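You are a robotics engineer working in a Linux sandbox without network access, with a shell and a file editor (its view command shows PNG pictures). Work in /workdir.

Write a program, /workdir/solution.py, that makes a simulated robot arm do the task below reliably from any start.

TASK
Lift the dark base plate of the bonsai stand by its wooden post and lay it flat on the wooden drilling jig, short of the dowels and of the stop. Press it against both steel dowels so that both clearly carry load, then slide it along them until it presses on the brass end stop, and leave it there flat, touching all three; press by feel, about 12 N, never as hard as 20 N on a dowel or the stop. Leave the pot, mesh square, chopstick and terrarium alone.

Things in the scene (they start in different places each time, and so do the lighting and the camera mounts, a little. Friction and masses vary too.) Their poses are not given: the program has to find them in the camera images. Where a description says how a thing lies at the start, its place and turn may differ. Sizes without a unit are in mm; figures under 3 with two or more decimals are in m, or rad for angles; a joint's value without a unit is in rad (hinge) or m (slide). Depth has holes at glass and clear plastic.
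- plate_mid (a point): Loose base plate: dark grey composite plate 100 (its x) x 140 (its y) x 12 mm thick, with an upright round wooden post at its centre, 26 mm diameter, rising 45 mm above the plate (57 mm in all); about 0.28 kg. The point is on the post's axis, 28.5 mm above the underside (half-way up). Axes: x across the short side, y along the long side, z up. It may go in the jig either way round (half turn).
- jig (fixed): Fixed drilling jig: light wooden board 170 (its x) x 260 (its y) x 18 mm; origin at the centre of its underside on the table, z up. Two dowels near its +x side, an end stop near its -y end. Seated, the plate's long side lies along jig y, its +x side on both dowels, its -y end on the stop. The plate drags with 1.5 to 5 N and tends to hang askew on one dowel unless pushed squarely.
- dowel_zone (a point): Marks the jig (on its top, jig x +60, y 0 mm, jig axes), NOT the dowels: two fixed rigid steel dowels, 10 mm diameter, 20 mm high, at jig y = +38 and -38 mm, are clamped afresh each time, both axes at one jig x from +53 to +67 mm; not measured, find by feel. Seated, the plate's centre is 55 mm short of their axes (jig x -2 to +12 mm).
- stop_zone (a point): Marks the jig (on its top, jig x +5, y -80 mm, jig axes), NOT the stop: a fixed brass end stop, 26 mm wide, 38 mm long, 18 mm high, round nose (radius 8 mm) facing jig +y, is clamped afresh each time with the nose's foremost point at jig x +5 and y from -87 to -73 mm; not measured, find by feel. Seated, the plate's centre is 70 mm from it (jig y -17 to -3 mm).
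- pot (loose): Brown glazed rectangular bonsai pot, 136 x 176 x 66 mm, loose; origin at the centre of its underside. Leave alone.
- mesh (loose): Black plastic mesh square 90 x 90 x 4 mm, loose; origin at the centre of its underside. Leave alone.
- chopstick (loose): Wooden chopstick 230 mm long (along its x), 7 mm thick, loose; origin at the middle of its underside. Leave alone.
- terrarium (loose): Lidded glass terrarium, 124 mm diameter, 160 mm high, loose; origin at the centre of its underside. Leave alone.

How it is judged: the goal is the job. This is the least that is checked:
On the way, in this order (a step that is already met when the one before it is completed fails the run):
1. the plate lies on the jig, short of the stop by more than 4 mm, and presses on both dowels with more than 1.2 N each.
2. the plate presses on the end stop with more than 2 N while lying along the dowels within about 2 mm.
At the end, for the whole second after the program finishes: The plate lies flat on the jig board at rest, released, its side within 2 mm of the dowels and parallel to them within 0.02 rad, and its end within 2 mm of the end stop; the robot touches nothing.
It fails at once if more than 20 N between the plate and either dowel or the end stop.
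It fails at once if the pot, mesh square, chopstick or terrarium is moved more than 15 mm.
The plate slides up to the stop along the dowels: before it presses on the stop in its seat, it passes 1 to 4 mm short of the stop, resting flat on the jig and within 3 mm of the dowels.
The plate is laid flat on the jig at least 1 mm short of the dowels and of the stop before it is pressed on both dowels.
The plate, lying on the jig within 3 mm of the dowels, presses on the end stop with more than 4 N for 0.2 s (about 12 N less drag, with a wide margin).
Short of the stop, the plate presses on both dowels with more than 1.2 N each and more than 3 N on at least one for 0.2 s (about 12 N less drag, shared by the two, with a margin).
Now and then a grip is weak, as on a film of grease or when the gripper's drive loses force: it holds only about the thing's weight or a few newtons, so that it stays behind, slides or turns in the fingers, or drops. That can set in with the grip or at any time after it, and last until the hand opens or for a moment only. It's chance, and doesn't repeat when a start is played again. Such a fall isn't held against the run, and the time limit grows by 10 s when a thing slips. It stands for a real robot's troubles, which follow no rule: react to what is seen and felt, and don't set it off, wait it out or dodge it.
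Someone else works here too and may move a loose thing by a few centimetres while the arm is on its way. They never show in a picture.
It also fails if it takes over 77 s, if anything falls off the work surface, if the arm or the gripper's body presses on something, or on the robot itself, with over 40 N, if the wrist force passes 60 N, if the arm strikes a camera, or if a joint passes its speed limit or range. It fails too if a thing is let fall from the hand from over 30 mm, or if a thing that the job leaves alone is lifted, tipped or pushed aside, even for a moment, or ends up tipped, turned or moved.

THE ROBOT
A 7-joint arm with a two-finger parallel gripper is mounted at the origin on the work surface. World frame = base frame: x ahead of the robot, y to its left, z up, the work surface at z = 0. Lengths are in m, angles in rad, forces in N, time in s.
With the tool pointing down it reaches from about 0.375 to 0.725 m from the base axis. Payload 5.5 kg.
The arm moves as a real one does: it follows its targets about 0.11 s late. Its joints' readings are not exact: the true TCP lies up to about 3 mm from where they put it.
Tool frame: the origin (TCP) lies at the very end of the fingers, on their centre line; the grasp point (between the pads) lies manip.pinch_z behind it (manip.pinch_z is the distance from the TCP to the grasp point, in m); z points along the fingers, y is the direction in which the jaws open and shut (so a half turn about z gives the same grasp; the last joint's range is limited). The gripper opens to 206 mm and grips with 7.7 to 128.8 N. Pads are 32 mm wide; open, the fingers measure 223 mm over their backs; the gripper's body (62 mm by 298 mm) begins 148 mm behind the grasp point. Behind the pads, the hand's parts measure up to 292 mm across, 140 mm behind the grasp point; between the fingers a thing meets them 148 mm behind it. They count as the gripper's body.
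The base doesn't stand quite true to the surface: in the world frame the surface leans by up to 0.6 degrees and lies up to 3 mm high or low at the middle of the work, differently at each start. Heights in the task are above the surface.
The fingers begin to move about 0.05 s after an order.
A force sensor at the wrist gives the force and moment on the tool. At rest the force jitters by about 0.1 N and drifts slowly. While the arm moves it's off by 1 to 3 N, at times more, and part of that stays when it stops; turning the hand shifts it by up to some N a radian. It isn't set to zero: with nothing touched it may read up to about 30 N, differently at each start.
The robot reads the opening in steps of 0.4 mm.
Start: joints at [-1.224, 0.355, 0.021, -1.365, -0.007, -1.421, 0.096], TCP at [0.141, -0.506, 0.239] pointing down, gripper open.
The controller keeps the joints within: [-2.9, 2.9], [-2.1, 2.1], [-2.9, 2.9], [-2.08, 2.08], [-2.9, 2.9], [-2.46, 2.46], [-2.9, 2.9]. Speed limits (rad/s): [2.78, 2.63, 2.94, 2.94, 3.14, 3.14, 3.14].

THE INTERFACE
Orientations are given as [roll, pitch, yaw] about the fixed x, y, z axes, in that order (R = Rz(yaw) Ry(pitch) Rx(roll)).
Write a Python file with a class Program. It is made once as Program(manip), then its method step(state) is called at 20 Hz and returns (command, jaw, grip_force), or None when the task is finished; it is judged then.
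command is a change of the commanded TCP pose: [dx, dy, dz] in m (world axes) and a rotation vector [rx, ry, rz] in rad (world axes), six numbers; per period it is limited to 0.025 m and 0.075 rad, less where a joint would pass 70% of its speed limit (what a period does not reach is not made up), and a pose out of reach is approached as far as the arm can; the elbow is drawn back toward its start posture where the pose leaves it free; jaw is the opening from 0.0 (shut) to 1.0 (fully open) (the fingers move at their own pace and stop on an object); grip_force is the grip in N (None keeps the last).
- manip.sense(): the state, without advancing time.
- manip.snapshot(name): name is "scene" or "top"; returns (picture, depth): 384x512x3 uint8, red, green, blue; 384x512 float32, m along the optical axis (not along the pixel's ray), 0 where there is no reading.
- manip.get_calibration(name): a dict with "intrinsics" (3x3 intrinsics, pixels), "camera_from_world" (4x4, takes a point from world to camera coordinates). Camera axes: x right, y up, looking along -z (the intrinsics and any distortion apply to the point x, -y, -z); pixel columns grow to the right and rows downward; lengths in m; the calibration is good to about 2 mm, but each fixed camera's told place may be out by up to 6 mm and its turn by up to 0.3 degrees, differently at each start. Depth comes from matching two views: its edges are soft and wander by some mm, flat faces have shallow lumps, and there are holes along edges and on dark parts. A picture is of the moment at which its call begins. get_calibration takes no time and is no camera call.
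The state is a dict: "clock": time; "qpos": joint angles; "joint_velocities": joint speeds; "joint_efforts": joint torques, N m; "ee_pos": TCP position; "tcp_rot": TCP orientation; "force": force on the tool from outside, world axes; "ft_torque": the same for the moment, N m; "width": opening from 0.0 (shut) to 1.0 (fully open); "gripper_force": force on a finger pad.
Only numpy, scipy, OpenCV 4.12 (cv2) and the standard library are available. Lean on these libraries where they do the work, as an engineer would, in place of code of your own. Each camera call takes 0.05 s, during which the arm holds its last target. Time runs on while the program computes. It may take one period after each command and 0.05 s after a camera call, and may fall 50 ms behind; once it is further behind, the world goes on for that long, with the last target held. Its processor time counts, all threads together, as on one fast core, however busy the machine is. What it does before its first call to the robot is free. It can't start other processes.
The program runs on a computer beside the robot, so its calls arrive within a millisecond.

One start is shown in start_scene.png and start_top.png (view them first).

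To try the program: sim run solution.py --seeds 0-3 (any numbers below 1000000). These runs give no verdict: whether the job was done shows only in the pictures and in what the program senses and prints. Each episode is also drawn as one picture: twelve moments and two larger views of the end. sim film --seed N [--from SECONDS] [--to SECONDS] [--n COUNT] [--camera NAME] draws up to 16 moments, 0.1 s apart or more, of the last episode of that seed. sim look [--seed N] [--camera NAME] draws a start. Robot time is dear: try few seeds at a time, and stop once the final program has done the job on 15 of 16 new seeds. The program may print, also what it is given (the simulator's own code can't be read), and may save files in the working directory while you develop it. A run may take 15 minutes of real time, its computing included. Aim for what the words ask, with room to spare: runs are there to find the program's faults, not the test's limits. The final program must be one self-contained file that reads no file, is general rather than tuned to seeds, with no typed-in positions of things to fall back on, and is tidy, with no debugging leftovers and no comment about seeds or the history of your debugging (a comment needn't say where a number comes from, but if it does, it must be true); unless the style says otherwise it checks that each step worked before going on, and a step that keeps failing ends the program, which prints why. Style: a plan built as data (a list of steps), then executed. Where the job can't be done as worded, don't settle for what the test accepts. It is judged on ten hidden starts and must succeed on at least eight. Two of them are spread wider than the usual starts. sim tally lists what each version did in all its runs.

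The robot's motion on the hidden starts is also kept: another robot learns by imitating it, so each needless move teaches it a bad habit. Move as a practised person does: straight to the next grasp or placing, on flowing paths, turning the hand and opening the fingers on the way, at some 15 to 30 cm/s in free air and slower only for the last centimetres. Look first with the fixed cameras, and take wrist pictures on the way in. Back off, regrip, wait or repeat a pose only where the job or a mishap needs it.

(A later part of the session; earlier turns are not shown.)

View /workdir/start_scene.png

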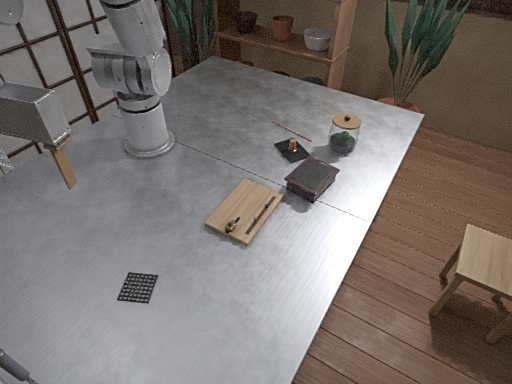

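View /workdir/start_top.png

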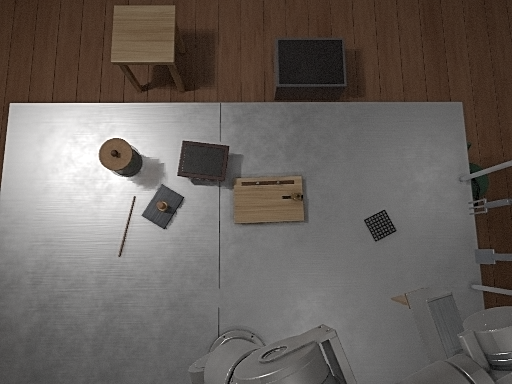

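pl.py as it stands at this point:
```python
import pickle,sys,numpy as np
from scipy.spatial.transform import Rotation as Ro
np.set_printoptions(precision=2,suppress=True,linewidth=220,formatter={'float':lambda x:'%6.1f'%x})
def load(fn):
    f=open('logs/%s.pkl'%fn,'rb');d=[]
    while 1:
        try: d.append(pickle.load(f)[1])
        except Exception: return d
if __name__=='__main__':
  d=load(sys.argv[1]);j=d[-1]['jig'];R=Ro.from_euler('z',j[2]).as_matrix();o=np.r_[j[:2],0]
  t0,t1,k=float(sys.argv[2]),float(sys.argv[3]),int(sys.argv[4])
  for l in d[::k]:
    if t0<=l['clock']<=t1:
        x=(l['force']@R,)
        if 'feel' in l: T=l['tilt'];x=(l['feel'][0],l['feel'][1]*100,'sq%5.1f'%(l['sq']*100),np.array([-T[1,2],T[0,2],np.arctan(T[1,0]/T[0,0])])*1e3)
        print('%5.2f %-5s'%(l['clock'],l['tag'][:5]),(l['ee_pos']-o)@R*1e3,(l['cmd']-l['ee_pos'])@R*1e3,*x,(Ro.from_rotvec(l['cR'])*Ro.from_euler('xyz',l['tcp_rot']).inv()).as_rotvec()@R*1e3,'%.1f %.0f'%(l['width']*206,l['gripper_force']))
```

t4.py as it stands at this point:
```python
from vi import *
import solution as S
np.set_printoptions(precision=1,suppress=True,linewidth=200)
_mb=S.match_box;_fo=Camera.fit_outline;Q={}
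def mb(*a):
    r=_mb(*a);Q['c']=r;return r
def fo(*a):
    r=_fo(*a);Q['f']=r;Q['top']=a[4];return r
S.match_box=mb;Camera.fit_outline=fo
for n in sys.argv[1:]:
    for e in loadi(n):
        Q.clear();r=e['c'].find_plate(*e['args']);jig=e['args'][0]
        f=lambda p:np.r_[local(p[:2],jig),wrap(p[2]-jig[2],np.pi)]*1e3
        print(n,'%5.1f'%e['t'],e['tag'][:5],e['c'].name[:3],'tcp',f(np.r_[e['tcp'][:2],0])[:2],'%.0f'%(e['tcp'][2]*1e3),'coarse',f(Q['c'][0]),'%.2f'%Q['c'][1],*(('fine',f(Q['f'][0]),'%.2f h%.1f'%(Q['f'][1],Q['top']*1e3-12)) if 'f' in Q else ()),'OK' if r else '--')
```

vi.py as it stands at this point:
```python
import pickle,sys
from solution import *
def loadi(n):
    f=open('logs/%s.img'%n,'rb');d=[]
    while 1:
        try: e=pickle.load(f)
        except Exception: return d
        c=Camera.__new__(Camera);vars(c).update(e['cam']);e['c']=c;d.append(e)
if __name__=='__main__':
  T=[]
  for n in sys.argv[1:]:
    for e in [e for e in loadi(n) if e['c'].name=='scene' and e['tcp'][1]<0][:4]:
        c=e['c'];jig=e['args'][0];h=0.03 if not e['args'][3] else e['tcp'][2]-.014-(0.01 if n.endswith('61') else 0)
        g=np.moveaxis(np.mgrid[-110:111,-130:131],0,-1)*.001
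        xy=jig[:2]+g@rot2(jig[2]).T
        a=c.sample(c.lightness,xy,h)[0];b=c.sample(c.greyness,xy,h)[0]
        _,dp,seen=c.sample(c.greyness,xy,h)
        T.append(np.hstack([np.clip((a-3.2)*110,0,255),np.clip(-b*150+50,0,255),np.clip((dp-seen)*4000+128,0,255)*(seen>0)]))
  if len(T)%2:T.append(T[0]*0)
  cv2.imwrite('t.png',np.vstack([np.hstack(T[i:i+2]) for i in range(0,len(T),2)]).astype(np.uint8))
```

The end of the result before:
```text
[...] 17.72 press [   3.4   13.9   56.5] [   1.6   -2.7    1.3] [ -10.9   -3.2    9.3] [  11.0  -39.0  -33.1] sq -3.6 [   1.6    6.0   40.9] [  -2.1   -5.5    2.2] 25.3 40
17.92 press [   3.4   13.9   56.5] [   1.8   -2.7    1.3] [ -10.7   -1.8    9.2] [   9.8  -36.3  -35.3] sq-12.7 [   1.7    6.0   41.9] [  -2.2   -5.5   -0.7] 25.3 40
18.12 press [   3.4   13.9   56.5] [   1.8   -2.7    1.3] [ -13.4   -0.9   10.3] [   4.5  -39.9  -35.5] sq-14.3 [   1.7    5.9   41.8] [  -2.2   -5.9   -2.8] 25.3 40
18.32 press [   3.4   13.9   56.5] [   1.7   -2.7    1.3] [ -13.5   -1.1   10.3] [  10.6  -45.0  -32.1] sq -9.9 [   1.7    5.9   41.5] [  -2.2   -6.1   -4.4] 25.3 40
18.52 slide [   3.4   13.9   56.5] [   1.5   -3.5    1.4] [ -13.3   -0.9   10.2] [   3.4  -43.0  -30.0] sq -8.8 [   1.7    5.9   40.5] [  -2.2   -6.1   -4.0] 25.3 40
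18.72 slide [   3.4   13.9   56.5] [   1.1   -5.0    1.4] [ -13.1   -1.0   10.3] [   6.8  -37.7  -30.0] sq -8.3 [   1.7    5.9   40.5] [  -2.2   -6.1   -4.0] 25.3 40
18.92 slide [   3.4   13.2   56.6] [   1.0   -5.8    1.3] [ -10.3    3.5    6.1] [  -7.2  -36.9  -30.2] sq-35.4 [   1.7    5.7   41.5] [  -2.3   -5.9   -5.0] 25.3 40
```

```bash
cd /workdir; cat > fz.py <<'E'
from pl import *
for n in sys.argv[1:]:
    d=[l for l in load(n) if l['tag'][:5]=='carry' and 'feel' in l]
    print(n,' '.join('%.2f:%.1f%s'%(l['clock'],l['feel'][0][2],'' if abs(l['gripper_force']-25)<1.5 else '(g%.0f)'%l['gripper_force']) for l in d))
E
python3 fz.py 15235466 15240372 15243183; python3 t4.py 15235466 | grep carry; python3 pl.py 15235466 6.9 7.1 1;  sim film --seed 4 --from 6.6 --to 8.1 --n 16
```

```text
15235466 4.94:0.3 4.99:-0.2 5.04:-0.8 5.09:-0.8 5.14:-1.3 5.19:-2.3 5.24:-3.0 5.29:-1.7 5.34:-0.5 5.39:0.6 5.44:0.7 5.49:0.6 5.54:-0.2 5.59:0.6 5.64:0.5 5.69:0.8 5.74:1.1 5.79:0.4 5.84:-0.0 5.89:0.5 5.94:0.3 5.99:0.9 6.04:-0.0 6.09:0.1 6.14:-1.2 6.19:-0.1 6.24:-0.0 6.29:0.2 6.34:-0.7 6.39:-0.2 6.44:-0.9 6.49:-0.1 6.54:-0.2 6.59:-0.4 6.64:0.3 6.69:-0.2 6.74:0.1 6.79:-1.1 6.84:-0.1 6.89:0.6 6.94:1.2 6.99:0.9 7.09:-0.3 7.14:0.3 7.19:1.0 7.24:-1.0 7.29:0.3 7.34:0.4 7.39:-0.2 7.44:-0.6 7.49:-0.5 7.54:-0.6 7.59:-0.4 7.64:-0.3 7.69:-0.0 7.74:-0.1 7.79:-0.1 7.84:-0.1 7.89:0.4
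15240372 5.47:-0.3 5.52:-0.5 5.57:-0.8 5.62:0.4 5.67:0.1 5.72:-1.1 5.77:-1.8 5.82:-1.5 5.87:-0.6 5.92:7.8(g16) 8.67:12.8 8.72:7.5 8.77:-0.6 8.82:-1.0 8.87:-1.2 8.92:-2.7 8.97:-3.4 9.02:-2.3 9.07:-0.9 9.12:0.6 9.17:1.3 9.22:-0.5 9.27:-0.2 9.32:-0.6 9.37:0.1 9.42:0.3 9.47:-0.7 9.52:0.3 9.57:-0.1 9.62:0.1 9.67:0.4 9.72:0.4 9.77:-0.2 9.82:-0.1 9.87:-0.2 9.92:-0.5 9.97:-0.7 10.02:-1.2 10.07:-0.6 10.12:-0.1 10.17:0.4 10.22:0.3 10.27:1.1 10.32:-0.4 10.37:-0.8 10.42:-0.9 10.47:-0.7 10.52:-0.4 10.57:-1.0 10.62:-0.8 10.67:-0.7 10.72:-0.8 10.77:-0.1 10.82:0.0 10.87:-0.4 10.92:-0.3 10.97:-0.6 11.02:-1.5 11.07:-0.8 11.12:0.4 11.17:0.3 11.22:-0.5 11.27:0.2 11.32:0.4 11.37:0.6 11.42:0.3 11.52:-1.3 11.57:-1.0 11.62:-0.6 11.67:-0.3 11.72:0.5 11.77:0.3 11.82:-0.3 11.87:-0.3 11.92:-0.9 11.97:-0.9 12.02:-0.8 12.07:-0.6 12.12:-0.1 12.17:-0.1 12.22:-0.2 12.27:-0.3 12.32:-0.6
15243183 5.34:0.8 5.39:0.6 5.44:0.5 5.49:0.6 5.54:0.2 5.59:-0.9 5.64:-1.8 5.69:-1.2 5.74:-0.2 5.79:0.8 5.84:1.0 5.89:2.1 5.94:1.7 5.99:1.6 6.04:1.9 6.09:1.3 6.14:2.0 6.19:1.8 6.24:1.7 6.29:2.1 6.34:1.7 6.39:0.9 6.44:0.6 6.49:0.2 6.54:1.1 6.59:0.2 6.64:0.9 6.69:1.2 6.74:1.2 6.79:0.5 6.84:1.4 6.89:2.0 6.94:1.4 6.99:1.1 7.04:1.5 7.09:1.4 7.14:1.9 7.19:1.5 7.24:0.0 7.29:0.4 7.34:1.2 7.39:1.8 7.44:0.1 7.49:1.7 7.54:1.5 7.59:1.9 7.64:1.8 7.69:2.1 7.74:1.6 7.79:1.5 7.84:1.5 7.89:1.8 7.99:-0.7 8.04:0.1 8.09:0.9 8.14:0.8 8.19:0.8 8.24:0.7 8.29:0.4 8.34:1.0 8.39:0.7 8.44:0.6 8.49:0.8 8.54:0.8 8.59:0.6 8.64:0.7 8.69:0.8 8.74:0.9 8.79:0.7
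 6.94 carry [ -27.9   34.7   94.5] [   9.6  -15.1  -13.5] [  -2.8    1.6    1.2] [ -72.3  -80.0   11.3] sq 13.0 [  -4.1   -8.6   27.4] [   4.0    8.4  -22.3] 25.6 25
 6.99 carry [ -23.3   25.6   92.2] [   7.3  -10.3  -14.6] [  -2.2    1.0    0.9] [ -56.2  -61.0   12.2] sq 12.9 [  -3.3   -8.9   11.2] [   3.3    8.9   -9.1] 25.6 25
 7.09 carry [ -17.2   14.1   86.4] [   2.6   -1.5  -12.4] [  -2.2   -0.2   -0.3] [ -27.1  -77.0   12.6] sq 16.8 [  -2.0   -7.9   -4.5] [   2.0    7.9    5.2] 25.6 25
picture: /workdir/pics/part_0_4.png
Traceback (most recent call last):
  File "/workdir/t4.py", line 14, in <module>
    print(n,'%5.1f'%e['t'],e['tag'][:5],e['c'].name[:3],'tcp',f(np.r_[e['tcp'][:2],0])[:2],'%.0f'%(e['tcp'][2]*1e3),'coarse',f(Q['c'][0]),'%.2f'%Q['c'][1],*(('fine',f(Q['f'][0]),'%.2f h%.1f'%(Q['f'][1],Q['top']*1e3-12)) if 'f' in Q else ()),'OK' if r else '--')
                                                                                                                               ~^^^^^
KeyError: 'c'
```

View /workdir/pics/part_0_4.png

```bash
cd /workdir; cat > t5.py <<'E'
from vi import *
import pl
for n in sys.argv[1:]:
    L=pl.load(n);print(n,L[-1]['table'])
    for e in loadi(n):
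        c=e['c'];jig=e['args'][0];P=c.points;b=beyond(P[:,:2],jig,JIG)
        m=(b<-.012)&(P[:,2]<.027);r=(b>.02)&(b<.08)&(P[:,2]<.012)
        print(e['t'],e['tag'],c.name,'jig h %.1f ring %.1f'%(np.median(P[m,2])*1e3,np.median(P[r,2])*1e3),'surf %.1f'%((L[-1]['table']@np.r_[e['tcp'][:2],1])*1e3),'tcp %.1f'%(e['tcp'][2]*1e3), c.find_plate(*e['args']))
E
python3 t5.py 15235466 15243183
```

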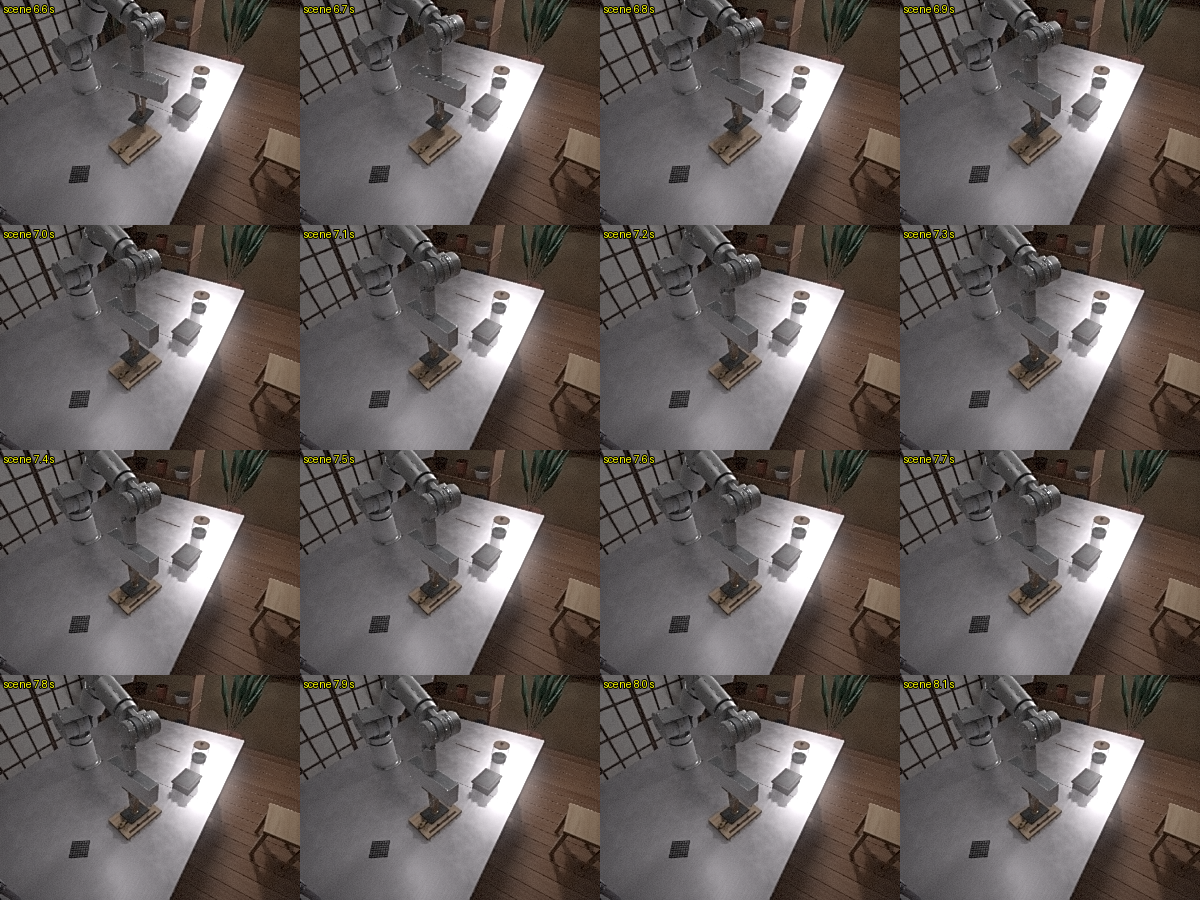

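```text
15235466 [  -0.0   -0.0    0.0]
0.05 survey top jig h 17.8 ring -0.3 surf 4.2 tcp 238.1 Sighting(pose=array([   0.5,    0.2,    0.9]), height=np.float64(0.0), slope=array([   0.0,    0.0]))
3.4917 reach for the post scene jig h 18.0 ring -0.5 surf 0.4 tcp 127.8 Sighting(pose=array([   0.5,    0.2,    1.0]), height=np.float64(0.0), slope=array([   0.0,    0.0]))
4.2417 reach for the post scene jig h 17.8 ring -0.4 surf 0.3 tcp 36.9 Sighting(pose=array([   0.5,    0.2,    0.9]), height=np.float64(0.0), slope=array([   0.0,    0.0]))
6.9917 carry to the jig scene jig h 18.0 ring -0.1 surf 0.2 tcp 92.2 Sighting(pose=array([   0.6,   -0.2,   -0.2]), height=np.float64(0.06570944759249688), slope=array([   0.0,    0.0]))
15.4917 find the plate again scene jig h 18.4 ring -0.2 surf -0.0 tcp 50.9 Sighting(pose=array([   0.6,   -0.2,   -0.3]), height=np.float64(0.018), slope=array([   0.0,    0.0]))
22.9917 inspect scene jig h 19.3 ring -0.0 surf 0.0 tcp 100.1 Sighting(pose=array([   0.6,   -0.3,   -0.2]), height=np.float64(0.018), slope=array([   0.0,    0.0]))
15243183 [  -0.0    0.0    0.0]
0.05 survey top jig h 18.0 ring -0.4 surf -1.5 tcp 238.1 Sighting(pose=array([   0.7,    0.3,    2.0]), height=np.float64(0.0), slope=array([   0.0,    0.0]))
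3.9417 reach for the post scene jig h 18.0 ring -0.5 surf 3.3 tcp 128.8 Sighting(pose=array([   0.7,    0.3,    2.0]), height=np.float64(0.0), slope=array([   0.0,    0.0]))
4.6417 reach for the post scene jig h 17.9 ring -0.6 surf 3.4 tcp 41.3 Sighting(pose=array([   0.7,    0.3,    2.0]), height=np.float64(0.0), slope=array([   0.0,    0.0]))
7.8917 carry to the jig scene jig h 18.2 ring -0.4 surf -0.3 tcp 95.8 Sighting(pose=array([   0.5,   -0.2,    2.8]), height=np.float64(0.06955515417456627), slope=array([   0.0,    0.0]))
18.7417 inspect scene jig h 18.9 ring -0.4 surf -0.5 tcp 99.8 Sighting(pose=array([   0.6,   -0.3,    2.8]), height=np.float64(0.018), slope=array([   0.0,    0.0]))
```

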